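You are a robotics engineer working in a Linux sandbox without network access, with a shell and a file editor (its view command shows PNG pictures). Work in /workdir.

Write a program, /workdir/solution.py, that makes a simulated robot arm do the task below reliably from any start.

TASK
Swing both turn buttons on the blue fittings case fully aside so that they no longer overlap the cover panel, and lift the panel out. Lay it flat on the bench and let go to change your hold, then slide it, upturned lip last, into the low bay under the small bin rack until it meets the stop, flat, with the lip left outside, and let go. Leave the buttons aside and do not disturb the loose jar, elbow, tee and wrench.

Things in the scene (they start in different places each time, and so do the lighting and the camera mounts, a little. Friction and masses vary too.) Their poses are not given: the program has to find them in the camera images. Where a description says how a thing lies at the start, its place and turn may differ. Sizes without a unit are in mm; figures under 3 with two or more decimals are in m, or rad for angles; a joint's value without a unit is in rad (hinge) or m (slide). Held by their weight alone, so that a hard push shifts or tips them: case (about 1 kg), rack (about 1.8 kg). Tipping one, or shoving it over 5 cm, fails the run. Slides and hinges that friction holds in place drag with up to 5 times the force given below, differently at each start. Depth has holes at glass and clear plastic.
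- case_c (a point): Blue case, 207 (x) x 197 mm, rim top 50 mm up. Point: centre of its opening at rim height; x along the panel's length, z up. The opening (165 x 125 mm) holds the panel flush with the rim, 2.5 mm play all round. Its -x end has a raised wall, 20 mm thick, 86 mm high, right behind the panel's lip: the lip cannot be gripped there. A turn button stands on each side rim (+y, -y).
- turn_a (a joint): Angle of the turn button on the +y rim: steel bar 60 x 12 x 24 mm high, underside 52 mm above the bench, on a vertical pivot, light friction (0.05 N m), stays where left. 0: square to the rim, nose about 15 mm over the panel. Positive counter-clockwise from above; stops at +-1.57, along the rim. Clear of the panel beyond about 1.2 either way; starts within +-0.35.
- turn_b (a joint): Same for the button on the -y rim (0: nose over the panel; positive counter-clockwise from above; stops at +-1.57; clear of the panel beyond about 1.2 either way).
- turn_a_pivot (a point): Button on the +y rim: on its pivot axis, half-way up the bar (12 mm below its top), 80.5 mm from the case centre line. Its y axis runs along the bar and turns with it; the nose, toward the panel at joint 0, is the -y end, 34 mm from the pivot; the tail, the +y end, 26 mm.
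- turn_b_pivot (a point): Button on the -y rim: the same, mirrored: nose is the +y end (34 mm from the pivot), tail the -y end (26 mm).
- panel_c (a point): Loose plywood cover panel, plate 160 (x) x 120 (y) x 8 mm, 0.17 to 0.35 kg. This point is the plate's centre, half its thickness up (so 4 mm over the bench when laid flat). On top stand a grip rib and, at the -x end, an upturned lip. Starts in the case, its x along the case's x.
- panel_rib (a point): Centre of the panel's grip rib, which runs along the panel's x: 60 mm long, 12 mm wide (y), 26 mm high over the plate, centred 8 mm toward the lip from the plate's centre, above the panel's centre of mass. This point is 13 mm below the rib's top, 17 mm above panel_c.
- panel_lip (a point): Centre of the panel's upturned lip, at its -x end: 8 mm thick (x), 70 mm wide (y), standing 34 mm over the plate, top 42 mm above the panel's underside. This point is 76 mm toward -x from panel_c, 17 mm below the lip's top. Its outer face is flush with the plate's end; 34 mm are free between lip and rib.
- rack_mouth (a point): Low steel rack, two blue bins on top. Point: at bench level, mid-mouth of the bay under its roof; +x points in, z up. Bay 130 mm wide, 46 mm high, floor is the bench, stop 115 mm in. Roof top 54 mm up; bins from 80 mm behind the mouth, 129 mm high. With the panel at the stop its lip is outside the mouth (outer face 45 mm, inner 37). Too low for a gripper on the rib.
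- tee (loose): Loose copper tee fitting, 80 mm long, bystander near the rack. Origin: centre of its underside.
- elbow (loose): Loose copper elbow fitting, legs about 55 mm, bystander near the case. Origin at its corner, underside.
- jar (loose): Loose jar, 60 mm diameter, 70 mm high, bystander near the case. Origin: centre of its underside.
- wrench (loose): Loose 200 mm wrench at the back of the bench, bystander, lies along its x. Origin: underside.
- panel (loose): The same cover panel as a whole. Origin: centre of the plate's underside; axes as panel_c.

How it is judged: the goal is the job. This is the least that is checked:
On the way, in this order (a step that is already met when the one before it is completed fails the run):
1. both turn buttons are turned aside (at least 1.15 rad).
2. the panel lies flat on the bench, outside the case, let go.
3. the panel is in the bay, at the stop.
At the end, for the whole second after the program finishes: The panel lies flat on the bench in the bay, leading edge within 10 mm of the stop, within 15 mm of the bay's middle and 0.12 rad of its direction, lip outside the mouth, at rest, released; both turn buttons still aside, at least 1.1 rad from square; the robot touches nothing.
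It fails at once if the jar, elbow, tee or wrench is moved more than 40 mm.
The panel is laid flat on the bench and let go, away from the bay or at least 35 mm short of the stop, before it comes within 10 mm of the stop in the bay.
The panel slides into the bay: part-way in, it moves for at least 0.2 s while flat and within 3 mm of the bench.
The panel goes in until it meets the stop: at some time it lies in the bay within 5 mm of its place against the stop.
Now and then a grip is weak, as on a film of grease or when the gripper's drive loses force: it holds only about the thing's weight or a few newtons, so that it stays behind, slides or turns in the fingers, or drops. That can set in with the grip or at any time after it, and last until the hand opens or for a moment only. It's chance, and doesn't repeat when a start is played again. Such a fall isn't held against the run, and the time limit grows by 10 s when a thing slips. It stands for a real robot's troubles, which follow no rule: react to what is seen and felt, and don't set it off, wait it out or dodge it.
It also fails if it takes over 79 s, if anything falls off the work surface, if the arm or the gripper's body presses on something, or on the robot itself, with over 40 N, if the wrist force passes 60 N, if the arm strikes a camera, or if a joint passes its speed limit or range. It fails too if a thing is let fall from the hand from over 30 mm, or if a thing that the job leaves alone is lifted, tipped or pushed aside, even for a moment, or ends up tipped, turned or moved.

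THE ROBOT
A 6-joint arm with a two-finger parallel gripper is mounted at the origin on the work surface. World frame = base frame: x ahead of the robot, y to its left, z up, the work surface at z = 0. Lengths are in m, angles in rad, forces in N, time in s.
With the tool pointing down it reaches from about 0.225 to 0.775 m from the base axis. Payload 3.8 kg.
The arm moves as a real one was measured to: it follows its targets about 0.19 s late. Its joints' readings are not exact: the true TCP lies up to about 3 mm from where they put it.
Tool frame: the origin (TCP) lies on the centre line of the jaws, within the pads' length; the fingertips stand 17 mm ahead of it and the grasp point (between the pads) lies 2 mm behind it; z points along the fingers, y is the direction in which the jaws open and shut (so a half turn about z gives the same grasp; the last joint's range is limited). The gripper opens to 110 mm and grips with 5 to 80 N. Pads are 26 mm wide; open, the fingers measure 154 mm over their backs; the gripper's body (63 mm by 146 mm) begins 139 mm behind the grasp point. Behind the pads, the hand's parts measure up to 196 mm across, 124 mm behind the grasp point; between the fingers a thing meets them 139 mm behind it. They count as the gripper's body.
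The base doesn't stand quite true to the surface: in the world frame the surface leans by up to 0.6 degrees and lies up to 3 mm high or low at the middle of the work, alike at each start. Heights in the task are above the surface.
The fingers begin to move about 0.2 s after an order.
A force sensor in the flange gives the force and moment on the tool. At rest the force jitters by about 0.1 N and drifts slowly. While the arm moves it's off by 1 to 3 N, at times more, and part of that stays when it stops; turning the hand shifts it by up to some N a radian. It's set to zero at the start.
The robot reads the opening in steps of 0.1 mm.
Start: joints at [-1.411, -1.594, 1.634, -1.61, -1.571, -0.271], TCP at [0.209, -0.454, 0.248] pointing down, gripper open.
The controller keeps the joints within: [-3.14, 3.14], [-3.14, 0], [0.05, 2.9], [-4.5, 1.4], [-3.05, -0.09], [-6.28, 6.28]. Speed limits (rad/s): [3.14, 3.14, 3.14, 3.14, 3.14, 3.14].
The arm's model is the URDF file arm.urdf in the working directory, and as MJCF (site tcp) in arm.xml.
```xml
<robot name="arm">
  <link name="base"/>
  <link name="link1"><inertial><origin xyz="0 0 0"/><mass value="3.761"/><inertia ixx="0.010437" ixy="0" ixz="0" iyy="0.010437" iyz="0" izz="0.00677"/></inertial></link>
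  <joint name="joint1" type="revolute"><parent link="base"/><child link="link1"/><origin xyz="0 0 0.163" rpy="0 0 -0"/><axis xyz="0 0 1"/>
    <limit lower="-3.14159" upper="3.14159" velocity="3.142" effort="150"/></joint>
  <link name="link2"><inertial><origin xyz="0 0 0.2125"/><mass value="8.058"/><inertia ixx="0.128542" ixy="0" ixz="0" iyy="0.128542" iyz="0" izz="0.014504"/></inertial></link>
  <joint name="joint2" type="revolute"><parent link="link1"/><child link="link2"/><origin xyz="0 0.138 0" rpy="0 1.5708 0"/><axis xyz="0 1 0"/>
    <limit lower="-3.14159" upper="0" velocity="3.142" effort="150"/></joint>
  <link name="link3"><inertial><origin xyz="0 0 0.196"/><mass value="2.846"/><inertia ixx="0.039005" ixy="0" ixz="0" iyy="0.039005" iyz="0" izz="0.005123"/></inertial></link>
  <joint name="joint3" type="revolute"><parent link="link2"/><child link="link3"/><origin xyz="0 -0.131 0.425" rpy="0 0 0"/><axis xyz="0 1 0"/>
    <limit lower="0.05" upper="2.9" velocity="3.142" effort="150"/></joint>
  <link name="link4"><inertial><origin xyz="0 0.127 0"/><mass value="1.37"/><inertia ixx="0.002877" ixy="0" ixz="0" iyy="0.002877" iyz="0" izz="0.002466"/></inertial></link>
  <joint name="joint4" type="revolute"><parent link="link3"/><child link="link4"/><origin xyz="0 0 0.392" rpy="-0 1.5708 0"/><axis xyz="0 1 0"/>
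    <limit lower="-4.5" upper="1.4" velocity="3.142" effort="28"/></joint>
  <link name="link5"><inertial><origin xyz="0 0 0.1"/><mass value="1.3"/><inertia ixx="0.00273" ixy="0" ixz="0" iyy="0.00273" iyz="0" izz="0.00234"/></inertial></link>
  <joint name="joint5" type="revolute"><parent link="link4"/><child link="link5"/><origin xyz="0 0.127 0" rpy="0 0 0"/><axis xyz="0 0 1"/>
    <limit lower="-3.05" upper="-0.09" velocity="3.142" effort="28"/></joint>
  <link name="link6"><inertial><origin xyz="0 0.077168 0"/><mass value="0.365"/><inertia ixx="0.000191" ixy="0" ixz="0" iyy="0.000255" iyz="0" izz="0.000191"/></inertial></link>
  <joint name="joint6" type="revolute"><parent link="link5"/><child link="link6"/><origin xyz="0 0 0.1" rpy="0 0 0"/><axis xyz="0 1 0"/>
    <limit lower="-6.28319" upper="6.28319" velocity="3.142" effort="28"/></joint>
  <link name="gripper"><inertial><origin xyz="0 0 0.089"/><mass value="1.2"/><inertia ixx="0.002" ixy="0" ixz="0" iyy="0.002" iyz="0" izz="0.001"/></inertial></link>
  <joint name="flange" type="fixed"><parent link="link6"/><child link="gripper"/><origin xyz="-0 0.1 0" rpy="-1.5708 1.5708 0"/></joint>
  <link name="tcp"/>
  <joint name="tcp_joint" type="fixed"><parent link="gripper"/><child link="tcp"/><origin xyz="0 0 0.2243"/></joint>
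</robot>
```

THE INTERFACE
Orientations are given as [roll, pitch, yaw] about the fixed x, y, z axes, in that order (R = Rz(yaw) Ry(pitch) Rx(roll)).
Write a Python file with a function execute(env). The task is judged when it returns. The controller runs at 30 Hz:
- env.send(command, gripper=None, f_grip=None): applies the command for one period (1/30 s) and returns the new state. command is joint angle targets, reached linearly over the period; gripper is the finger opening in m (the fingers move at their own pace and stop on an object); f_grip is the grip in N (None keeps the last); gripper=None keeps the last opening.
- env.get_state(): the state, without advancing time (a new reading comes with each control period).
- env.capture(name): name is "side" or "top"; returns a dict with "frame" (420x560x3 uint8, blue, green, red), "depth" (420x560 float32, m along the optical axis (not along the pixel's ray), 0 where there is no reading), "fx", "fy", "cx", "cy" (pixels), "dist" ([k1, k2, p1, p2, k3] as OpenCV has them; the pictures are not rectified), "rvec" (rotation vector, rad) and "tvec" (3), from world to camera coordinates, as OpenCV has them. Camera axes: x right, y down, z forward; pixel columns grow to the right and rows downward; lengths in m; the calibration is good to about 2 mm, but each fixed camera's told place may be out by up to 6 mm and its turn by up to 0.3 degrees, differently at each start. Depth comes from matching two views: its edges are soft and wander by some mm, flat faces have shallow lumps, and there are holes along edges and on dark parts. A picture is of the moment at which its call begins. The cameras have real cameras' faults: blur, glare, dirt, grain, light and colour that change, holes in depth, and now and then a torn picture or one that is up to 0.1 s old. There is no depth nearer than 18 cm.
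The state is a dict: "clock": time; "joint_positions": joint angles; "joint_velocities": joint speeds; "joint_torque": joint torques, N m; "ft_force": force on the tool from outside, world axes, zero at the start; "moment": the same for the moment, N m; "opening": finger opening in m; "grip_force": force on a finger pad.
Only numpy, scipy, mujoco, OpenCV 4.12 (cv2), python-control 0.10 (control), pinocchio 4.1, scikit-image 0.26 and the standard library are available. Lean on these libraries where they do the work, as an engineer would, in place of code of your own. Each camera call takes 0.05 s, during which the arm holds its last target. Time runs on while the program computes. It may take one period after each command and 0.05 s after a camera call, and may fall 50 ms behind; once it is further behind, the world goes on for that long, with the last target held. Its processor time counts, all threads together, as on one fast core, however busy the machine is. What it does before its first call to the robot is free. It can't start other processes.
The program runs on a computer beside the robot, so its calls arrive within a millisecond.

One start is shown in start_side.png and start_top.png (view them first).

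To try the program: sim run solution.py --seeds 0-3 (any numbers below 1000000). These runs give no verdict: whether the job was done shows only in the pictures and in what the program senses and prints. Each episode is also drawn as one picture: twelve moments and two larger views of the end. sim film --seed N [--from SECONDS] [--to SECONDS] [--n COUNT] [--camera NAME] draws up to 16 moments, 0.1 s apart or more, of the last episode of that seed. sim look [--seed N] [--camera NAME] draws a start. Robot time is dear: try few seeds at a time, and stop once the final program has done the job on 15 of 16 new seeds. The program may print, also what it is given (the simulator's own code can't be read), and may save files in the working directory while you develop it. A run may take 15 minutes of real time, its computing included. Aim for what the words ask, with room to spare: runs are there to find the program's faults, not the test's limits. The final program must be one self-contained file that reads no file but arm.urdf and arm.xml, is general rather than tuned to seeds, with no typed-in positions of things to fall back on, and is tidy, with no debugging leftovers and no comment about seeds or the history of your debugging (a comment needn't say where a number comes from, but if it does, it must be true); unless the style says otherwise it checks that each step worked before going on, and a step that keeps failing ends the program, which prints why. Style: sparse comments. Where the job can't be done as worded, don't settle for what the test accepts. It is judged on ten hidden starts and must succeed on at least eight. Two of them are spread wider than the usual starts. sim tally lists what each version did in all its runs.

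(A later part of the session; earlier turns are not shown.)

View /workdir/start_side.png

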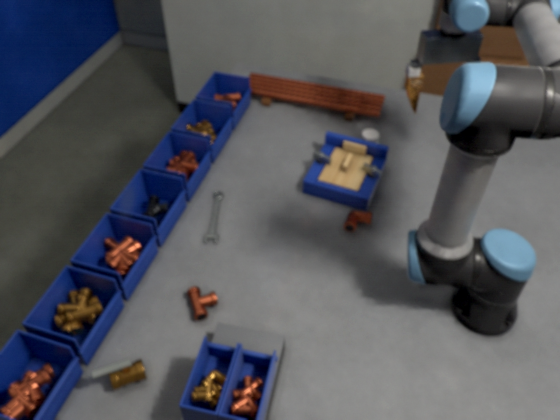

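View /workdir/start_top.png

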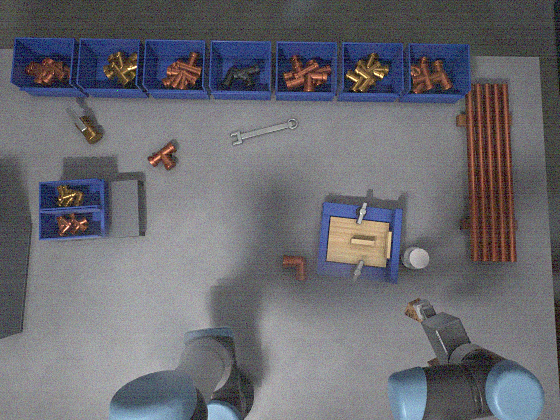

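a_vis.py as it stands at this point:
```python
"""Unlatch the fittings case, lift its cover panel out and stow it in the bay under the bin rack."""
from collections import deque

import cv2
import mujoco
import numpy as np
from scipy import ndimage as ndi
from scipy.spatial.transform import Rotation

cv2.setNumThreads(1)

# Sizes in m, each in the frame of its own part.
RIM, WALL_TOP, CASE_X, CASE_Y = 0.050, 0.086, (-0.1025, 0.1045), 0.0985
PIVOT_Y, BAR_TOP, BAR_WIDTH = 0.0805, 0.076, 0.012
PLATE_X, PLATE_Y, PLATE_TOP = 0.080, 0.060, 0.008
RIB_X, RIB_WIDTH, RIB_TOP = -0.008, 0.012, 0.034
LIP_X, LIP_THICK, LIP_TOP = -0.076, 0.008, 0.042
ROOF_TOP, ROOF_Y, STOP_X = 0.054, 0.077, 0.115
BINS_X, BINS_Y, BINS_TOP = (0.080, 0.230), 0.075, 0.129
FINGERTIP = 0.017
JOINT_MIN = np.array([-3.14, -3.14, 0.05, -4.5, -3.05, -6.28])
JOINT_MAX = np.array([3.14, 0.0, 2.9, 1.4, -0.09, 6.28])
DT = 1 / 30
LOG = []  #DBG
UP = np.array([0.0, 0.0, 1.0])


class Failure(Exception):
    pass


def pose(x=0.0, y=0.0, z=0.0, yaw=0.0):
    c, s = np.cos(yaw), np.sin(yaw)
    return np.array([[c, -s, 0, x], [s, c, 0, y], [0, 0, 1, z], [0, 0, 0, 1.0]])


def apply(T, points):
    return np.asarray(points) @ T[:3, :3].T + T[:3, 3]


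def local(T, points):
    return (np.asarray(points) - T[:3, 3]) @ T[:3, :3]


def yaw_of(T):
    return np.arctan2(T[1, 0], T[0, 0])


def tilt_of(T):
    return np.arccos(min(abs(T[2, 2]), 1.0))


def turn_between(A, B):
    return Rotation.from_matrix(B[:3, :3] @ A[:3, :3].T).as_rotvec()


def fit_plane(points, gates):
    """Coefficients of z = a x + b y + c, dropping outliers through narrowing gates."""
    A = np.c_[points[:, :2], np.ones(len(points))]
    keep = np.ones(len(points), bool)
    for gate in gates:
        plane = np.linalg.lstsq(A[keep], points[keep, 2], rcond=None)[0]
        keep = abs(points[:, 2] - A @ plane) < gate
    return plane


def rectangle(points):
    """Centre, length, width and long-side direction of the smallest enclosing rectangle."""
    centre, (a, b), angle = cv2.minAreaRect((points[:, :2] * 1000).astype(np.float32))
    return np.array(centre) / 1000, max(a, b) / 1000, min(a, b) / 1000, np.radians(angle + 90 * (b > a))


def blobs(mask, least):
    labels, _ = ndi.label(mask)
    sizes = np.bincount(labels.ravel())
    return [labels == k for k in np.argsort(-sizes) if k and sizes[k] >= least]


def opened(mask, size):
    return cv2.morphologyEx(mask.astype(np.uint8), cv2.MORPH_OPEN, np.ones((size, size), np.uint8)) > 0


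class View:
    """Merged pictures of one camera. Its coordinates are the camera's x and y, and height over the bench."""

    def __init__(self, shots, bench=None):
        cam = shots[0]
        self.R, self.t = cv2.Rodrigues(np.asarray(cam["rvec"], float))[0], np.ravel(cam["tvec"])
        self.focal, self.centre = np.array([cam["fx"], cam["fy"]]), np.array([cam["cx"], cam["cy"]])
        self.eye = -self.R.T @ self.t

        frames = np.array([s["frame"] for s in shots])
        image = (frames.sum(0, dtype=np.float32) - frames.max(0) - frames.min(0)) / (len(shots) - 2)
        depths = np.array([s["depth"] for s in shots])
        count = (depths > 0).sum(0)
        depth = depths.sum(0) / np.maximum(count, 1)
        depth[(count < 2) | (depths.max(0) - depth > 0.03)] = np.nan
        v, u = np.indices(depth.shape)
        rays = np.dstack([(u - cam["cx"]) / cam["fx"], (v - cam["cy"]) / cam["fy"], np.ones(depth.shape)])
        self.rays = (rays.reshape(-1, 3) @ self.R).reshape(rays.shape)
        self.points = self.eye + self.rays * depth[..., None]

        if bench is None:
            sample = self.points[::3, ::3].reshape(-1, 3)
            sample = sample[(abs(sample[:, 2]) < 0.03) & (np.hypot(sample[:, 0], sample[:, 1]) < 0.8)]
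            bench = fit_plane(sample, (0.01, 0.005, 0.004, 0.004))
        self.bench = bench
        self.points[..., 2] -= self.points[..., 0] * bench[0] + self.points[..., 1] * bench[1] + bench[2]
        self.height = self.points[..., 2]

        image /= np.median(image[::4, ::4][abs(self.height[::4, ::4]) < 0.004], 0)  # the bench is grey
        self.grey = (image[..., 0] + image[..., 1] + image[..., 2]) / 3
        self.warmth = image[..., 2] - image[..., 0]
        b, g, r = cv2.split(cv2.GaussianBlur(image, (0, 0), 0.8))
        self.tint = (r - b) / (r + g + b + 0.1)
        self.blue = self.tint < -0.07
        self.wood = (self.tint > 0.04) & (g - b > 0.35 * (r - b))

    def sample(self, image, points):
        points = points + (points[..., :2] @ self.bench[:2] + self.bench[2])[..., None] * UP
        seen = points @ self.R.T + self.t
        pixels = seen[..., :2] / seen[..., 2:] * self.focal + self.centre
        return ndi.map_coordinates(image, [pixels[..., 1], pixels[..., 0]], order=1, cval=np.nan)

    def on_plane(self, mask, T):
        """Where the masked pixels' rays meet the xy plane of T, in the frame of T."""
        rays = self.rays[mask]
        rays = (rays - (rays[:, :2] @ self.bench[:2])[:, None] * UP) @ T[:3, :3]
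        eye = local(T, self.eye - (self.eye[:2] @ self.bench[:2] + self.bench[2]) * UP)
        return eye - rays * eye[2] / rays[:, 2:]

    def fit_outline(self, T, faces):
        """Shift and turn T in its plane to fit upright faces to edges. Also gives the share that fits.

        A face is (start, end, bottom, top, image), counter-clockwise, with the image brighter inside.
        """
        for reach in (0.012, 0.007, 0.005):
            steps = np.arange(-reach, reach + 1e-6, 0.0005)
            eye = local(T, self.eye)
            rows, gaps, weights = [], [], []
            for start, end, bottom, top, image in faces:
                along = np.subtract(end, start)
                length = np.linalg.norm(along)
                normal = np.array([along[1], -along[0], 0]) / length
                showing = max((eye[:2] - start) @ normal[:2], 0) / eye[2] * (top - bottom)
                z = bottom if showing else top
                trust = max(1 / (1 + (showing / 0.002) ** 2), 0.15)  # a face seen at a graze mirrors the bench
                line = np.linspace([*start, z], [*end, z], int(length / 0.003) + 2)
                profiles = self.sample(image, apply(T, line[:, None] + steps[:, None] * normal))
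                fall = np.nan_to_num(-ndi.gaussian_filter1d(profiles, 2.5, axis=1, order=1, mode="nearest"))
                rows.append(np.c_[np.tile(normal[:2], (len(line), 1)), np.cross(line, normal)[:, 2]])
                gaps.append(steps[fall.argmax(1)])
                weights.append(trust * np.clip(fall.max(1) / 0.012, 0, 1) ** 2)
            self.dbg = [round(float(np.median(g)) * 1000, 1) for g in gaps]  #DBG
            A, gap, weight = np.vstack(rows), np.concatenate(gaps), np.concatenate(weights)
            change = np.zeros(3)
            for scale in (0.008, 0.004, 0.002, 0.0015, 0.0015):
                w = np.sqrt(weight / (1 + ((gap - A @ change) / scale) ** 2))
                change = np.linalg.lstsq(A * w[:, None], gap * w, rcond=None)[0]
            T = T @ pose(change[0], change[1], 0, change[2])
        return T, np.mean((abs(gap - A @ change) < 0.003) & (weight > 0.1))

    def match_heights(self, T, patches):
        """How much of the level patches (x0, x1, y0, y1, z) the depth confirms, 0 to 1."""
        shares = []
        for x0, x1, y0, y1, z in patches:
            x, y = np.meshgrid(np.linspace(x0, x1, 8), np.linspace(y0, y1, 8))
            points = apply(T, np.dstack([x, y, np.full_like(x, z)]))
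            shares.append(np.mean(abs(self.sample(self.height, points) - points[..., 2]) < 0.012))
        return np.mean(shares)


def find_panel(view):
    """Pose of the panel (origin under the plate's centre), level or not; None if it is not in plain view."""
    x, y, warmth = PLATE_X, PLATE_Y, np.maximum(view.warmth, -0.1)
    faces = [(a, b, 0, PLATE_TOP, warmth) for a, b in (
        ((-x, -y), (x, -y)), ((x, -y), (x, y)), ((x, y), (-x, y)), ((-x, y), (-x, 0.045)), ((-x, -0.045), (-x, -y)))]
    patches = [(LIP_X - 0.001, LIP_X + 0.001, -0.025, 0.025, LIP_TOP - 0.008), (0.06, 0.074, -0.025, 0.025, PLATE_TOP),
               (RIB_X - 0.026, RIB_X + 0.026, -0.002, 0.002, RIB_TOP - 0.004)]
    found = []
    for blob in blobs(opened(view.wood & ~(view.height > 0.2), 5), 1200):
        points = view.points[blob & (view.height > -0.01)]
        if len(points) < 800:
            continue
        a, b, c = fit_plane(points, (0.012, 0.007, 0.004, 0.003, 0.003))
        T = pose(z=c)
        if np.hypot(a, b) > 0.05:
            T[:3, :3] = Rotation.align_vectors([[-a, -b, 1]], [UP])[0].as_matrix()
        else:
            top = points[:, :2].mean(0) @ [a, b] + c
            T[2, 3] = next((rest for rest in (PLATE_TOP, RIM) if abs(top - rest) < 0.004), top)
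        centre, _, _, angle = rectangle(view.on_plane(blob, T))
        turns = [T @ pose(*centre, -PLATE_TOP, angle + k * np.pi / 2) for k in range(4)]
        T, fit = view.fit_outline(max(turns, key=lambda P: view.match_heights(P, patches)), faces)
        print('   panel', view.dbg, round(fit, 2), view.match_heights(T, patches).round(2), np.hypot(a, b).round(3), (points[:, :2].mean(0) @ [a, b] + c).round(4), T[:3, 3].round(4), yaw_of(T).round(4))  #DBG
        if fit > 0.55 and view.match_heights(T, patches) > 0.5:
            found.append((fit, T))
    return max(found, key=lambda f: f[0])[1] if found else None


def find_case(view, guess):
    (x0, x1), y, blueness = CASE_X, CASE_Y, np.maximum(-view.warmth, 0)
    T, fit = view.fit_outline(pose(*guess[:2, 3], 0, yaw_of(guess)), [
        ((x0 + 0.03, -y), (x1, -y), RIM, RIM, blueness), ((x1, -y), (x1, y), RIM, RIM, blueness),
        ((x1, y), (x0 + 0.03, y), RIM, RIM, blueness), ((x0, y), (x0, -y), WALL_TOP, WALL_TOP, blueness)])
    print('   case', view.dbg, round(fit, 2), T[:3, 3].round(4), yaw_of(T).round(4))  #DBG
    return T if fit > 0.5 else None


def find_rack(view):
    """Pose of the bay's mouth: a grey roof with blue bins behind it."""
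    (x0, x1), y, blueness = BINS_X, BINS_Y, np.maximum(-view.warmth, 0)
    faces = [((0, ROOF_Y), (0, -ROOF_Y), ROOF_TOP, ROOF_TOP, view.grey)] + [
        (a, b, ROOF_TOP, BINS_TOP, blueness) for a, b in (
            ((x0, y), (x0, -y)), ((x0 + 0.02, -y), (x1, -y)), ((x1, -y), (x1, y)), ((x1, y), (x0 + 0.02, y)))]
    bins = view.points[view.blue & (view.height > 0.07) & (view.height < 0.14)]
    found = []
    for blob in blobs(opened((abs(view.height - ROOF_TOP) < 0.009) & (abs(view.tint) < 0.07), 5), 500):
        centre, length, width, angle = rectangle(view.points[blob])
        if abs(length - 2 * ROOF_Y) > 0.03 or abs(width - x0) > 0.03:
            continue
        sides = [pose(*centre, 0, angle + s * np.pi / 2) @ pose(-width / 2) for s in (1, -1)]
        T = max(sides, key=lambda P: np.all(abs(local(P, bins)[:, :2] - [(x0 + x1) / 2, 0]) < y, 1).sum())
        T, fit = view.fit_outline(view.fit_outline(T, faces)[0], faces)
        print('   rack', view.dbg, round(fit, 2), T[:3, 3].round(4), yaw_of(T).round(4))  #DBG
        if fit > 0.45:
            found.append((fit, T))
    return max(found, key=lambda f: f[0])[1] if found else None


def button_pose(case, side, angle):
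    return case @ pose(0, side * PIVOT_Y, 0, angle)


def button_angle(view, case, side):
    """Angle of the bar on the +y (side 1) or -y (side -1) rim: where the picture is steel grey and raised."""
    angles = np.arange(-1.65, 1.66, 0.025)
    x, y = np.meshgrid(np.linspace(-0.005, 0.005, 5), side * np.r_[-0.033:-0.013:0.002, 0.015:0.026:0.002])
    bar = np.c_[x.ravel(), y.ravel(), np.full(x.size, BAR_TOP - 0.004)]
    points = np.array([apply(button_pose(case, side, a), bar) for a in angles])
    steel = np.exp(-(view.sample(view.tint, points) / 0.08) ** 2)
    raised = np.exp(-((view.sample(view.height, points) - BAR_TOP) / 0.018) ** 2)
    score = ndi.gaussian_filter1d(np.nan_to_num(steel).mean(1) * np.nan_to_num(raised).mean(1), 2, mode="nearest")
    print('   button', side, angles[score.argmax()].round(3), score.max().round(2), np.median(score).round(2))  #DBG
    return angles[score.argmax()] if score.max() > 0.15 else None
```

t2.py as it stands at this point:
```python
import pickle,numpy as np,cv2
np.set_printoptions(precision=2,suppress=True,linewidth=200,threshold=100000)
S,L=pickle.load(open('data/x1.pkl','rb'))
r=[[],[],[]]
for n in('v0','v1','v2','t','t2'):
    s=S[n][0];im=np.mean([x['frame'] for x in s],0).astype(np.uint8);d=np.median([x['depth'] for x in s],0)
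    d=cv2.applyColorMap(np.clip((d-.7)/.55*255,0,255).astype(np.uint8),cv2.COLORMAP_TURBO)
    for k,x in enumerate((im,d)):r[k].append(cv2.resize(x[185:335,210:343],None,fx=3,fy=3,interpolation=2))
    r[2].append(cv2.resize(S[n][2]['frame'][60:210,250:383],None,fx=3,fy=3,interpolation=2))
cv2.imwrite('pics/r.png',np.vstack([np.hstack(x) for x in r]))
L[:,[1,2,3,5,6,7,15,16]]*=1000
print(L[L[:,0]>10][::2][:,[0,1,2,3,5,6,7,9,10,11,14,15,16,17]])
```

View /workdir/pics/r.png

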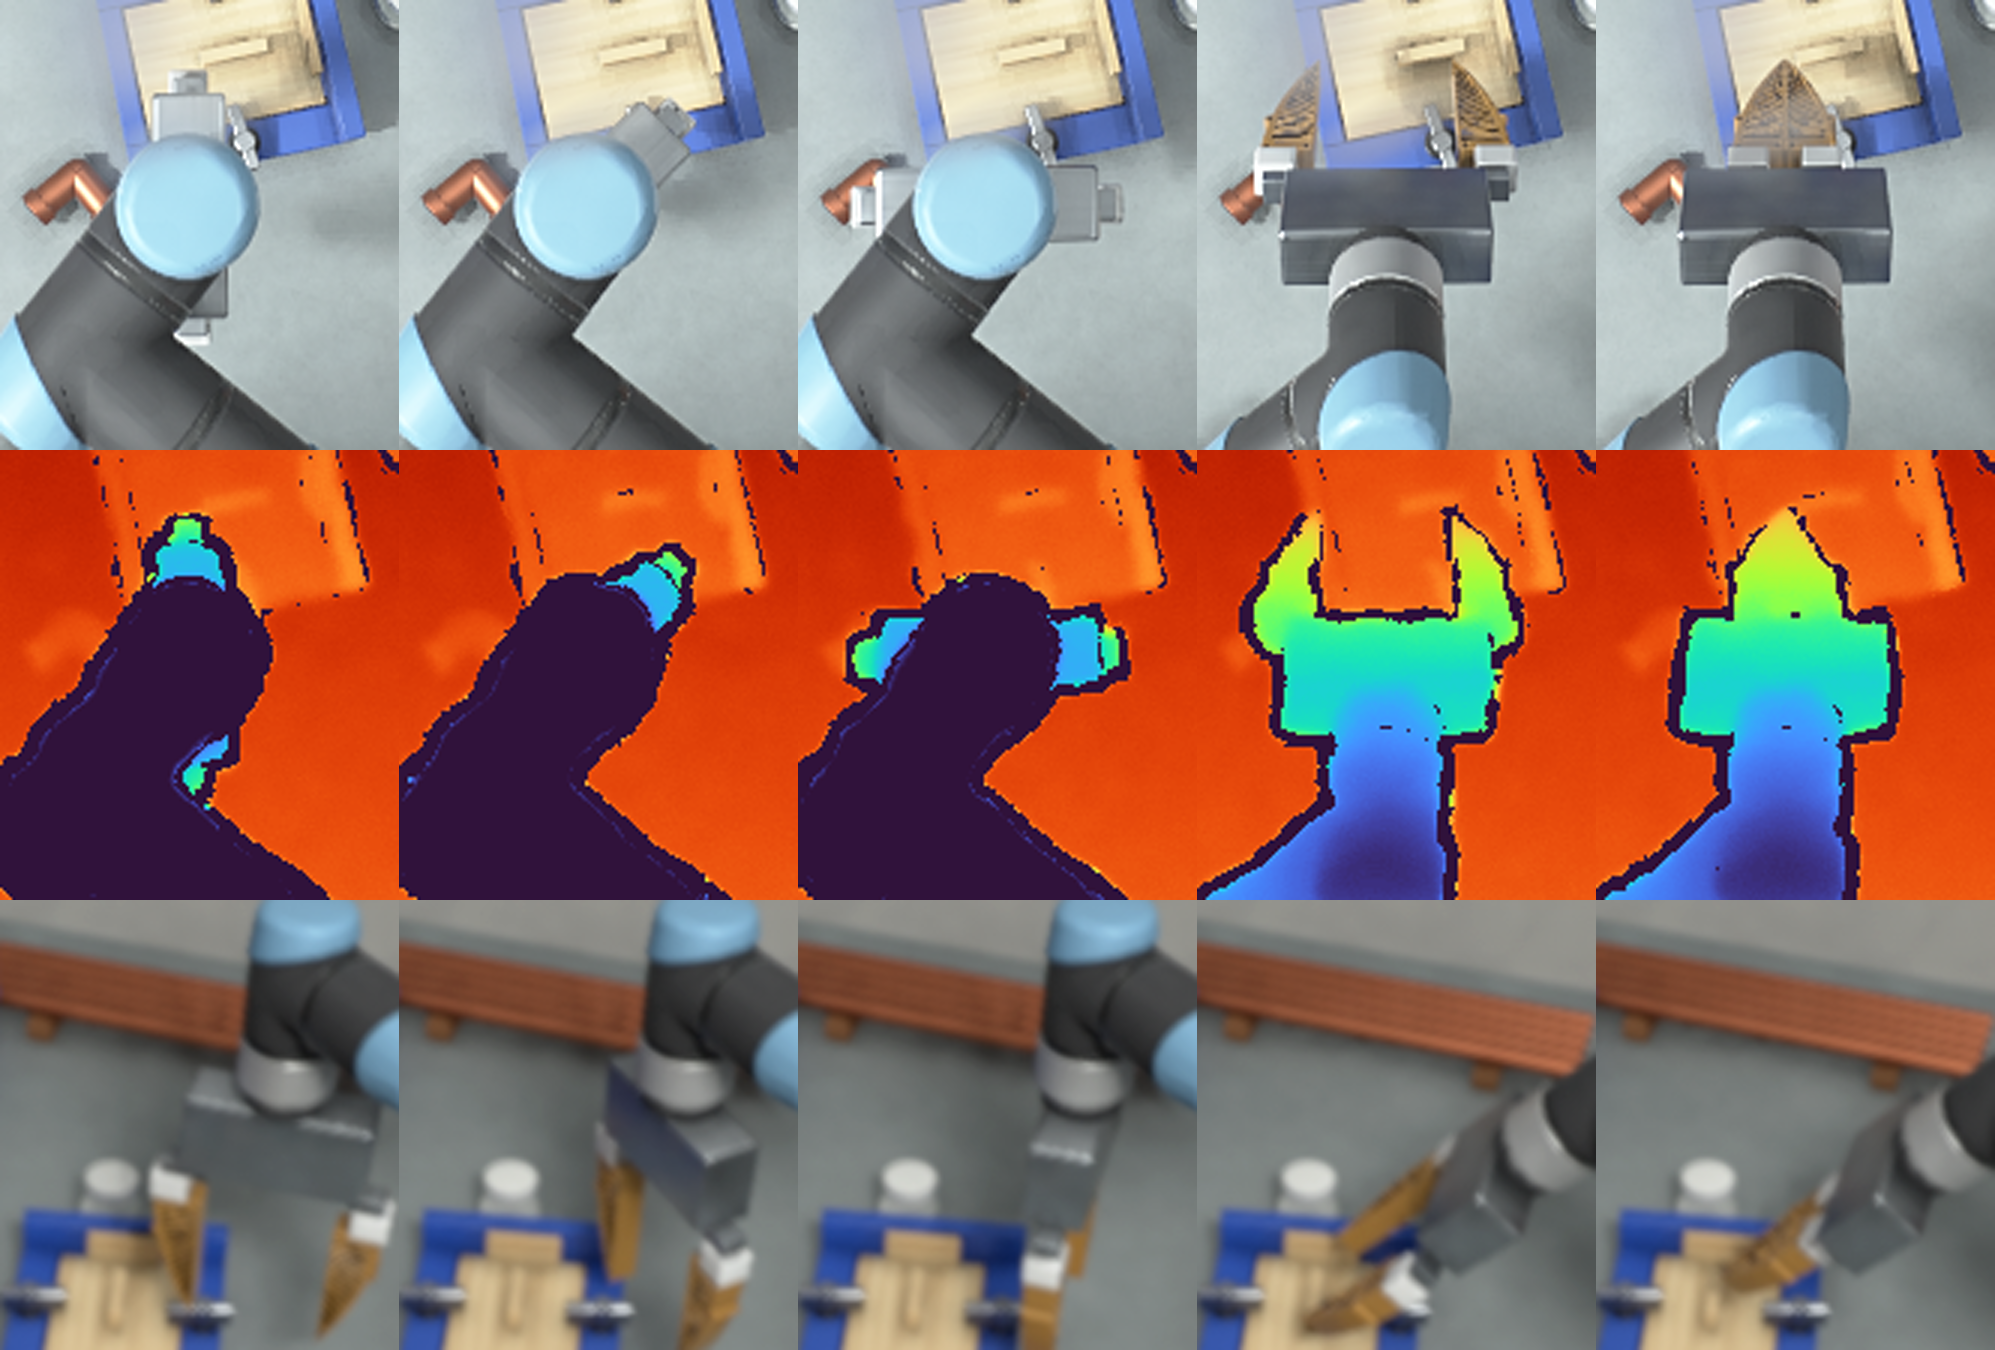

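```bash
cd /workdir; python3 - <<'E'
s=open('a_vis.py').read()
s=s.replace("FINGERTIP = 0.017","FINGERTIP, BODY_X, BODY_Y, BODY_Z = 0.017, 0.0315, 0.073, (0.141, 0.213)")
s+='''

def find_hand_shift(view, hand):
    """How far from its told place the camera sees the gripper's box-shaped body; None if unclear."""
    if hand[2, 0] < 0:
        hand = hand @ pose(yaw=np.pi)
    x, y, (z0, z1) = BODY_X, BODY_Y, BODY_Z
    edges = [((x, -y, z1), (x, y, z1))]
    for s in (y, -y):
        edges += [((x, 0, z0), (x, s, z0)), ((x, s, z0), (x, s, z1)), ((x, s, z1), (-x, s, z1)),
                  ((-x, s, z1), (-x, 0.6 * s, z1))]
    steps = np.arange(-0.03, 0.0301, 0.0005)
    shifts = np.stack(np.meshgrid(*2 * [steps[abs(steps) < 0.017]], [0.0]), -1).reshape(-1, 3)
    score = np.zeros(len(shifts))
    dbg = []  #DBG
    for edge in edges:
        a, b = apply(hand, edge)
        normal = np.cross(b - a, UP) / np.linalg.norm((b - a)[:2])
        points = np.linspace(a, b, 24)[2:-2, None] + steps[:, None] * normal
        slope = sum(abs(ndi.gaussian_filter1d(view.sample(image, points), 2, axis=1, order=1, mode="nearest"))
                    for image in (view.grey, view.warmth))
        strength = np.nan_to_num(np.median(slope, 0))
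        score += np.interp(shifts @ normal, steps, strength / (strength.max() + 0.005)) / len(edges)
        dbg.append((normal, steps[strength.argmax()]))  #DBG
    print('   hand', shifts[score.argmax()], score.max().round(2), [(n[:2].round().astype(int).tolist(), round(float(s - n @ shifts[score.argmax()]) * 1000, 1)) for n, s in dbg])  #DBG
    return shifts[score.argmax()] if score.max() > 0.3 else None
'''
open('a_vis.py','w').write(s)
E
cat > t3.py <<'E'
from a_vis import *
import pickle
S,L=pickle.load(open('data/x1.pkl','rb'))
b=View(S['start'][0]).bench
for n in('t','t2'):
    V=View(S[n][0],b);find_hand_shift(V,S[n][1])
    H=S[n][1]
    if H[2,0]<0:H=H@pose(yaw=np.pi)
    p=local(H,V.points.reshape(-1,3));m=(abs(p[:,1])<.06)&(p[:,2]>.16)&(p[:,2]<.195)&(abs(p[:,0])<.05);print(np.median(p[m,0]))
V=View(S['v2'][0],b);H=S['v2'][1]
xs=np.arange(-.045,.045,.002)
for y in(.065,-.065):print(np.c_[xs,V.sample(V.grey,apply(H,np.c_[xs,xs*0+y,xs*0+.213]))].T.round(3))
E
python3 t3.py
```

```text
   hand [-0.004   0.0025  0.    ] 0.49 [([1, 0], 4.5), ([1, 0], 0.0), ([0, 1], 18.0), ([0, 1], -3.0), ([-1, 0], -14.0), ([-1, 0], -0.0), ([0, 1], 2.0), ([0, 1], 0.5), ([1, 0], 14.5)]
0.024590409803691784
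   hand [0.01   0.0035 0.    ] 0.55 [([1, 0], -9.0), ([1, 0], -13.0), ([0, 1], -4.5), ([0, 1], -4.0), ([-1, 0], 0.0), ([-1, 0], 13.5), ([0, 1], -0.0), ([0, 1], -0.5), ([1, 0], 0.5)]
0.024490318822512104
[[-4.500e-02 -4.300e-02 -4.100e-02 -3.900e-02 -3.700e-02 -3.500e-02
  -3.300e-02 -3.100e-02 -2.900e-02 -2.700e-02 -2.500e-02 -2.300e-02
  -2.100e-02 -1.900e-02 -1.700e-02 -1.500e-02 -1.300e-02 -1.100e-02
  -9.000e-03 -7.000e-03 -5.000e-03 -3.000e-03 -1.000e-03  1.000e-03
   3.000e-03  5.000e-03  7.000e-03  9.000e-03  1.100e-02  1.300e-02
   1.500e-02  1.700e-02  1.900e-02  2.100e-02  2.300e-02  2.500e-02
   2.700e-02  2.900e-02  3.100e-02  3.300e-02  3.500e-02  3.700e-02
   3.900e-02  4.100e-02  4.300e-02]
 [ 6.740e-01  6.590e-01  6.470e-01  6.380e-01  6.330e-01  6.260e-01
   6.230e-01  5.890e-01  5.060e-01  4.950e-01  5.110e-01  4.940e-01
   4.620e-01  4.540e-01  4.780e-01  5.850e-01  6.840e-01  7.160e-01
   8.500e-01  1.071e+00  1.196e+00  1.225e+00  1.217e+00  1.172e+00
   1.182e+00  1.204e+00  1.200e+00  1.208e+00  1.226e+00  1.244e+00
   1.239e+00  1.223e+00  1.219e+00  1.230e+00  1.142e+00  1.003e+00
   7.780e-01  6.090e-01  6.100e-01  6.060e-01  7.650e-01  1.047e+00
   1.138e+00  1.103e+00  1.138e+00]]
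[[-4.500e-02 -4.300e-02 -4.100e-02 -3.900e-02 -3.700e-02 -3.500e-02
  -3.300e-02 -3.100e-02 -2.900e-02 -2.700e-02 -2.500e-02 -2.300e-02
  -2.100e-02 -1.900e-02 -1.700e-02 -1.500e-02 -1.300e-02 -1.100e-02
  -9.000e-03 -7.000e-03 -5.000e-03 -3.000e-03 -1.000e-03  1.000e-03
   3.000e-03  5.000e-03  7.000e-03  9.000e-03  1.100e-02  1.300e-02
   1.500e-02  1.700e-02  1.900e-02  2.100e-02  2.300e-02  2.500e-02
   2.700e-02  2.900e-02  3.100e-02  3.300e-02  3.500e-02  3.700e-02
   3.900e-02  4.100e-02  4.300e-02]
 [ 1.141e+00  1.140e+00  1.131e+00  1.128e+00  1.121e+00  1.123e+00
   1.129e+00  1.134e+00  1.132e+00  1.130e+00  1.129e+00  1.148e+00
   9.930e-01  7.870e-01  9.590e-01  9.460e-01  9.390e-01  9.420e-01
   9.330e-01  9.330e-01  9.410e-01  9.410e-01  9.380e-01  9.370e-01
   9.460e-01  9.450e-01  9.420e-01  9.390e-01  9.390e-01  9.360e-01
   9.350e-01  9.340e-01  9.290e-01  9.160e-01  9.000e-01  9.000e-01
   6.120e-01  8.800e-01  8.580e-01  8.560e-01  7.970e-01  7.270e-01
   7.560e-01  7.540e-01  7.500e-01]]
```

```bash
cd /workdir; sed -i 's/0.017, 0.0315, 0.073/0.017, 0.025, 0.073/' a_vis.py; cat > t3.py <<'E'
from a_vis import *
import pickle
S,L=pickle.load(open('data/x1.pkl','rb'))
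b=View(S['start'][0]).bench;o=[]
for n in('t','t2','v2','start'):
    V=View(S[n][0],b)
    if n[0]=='t':find_hand_shift(V,S[n][1])
    H=S[n][1];c=S[n][0][0]
    im=cv2.resize(np.mean([x['frame'] for x in S[n][0]],0).astype(np.uint8),None,fx=7,fy=7,interpolation=2)
    P=apply(H,[(x,y,z) for x in(-.025,.025) for y in(-.073,.073) for z in BODY_Z])
    px=(cv2.projectPoints(P,c['rvec'],c['tvec'],np.array([[c['fx'],0,c['cx']],[0,c['fy'],c['cy']],[0,0,1]]),None)[0][:,0]*7+3).astype(int)
    for p in px:cv2.circle(im,tuple(p),3,(0,0,255),-1)
    u,v=px.mean(0).astype(int);o.append(im[v-350:v+350,u-400:u+400])
cv2.imwrite('pics/r.png',np.vstack([np.hstack(o[:2]),np.hstack(o[2:])]))
E
python3 t3.py
```

View /workdir/pics/r.png

```text
   hand [0.0055 0.0015 0.    ] 0.57 [([1, 0], 0.0), ([1, 0], -4.5), ([0, 1], 13.0), ([0, 1], -1.5), ([-1, 0], -0.0), ([-1, 0], 4.5), ([0, 1], 1.0), ([0, 1], 2.0), ([1, 0], 0.5)]
   hand [0.0055 0.003  0.    ] 0.59 [([1, 0], -0.0), ([1, 0], -3.5), ([0, 1], -3.5), ([0, 1], -3.5), ([-1, 0], 0.0), ([-1, 0], 4.0), ([0, 1], -0.5), ([0, 1], 0.5), ([1, 0], 0.5)]
```

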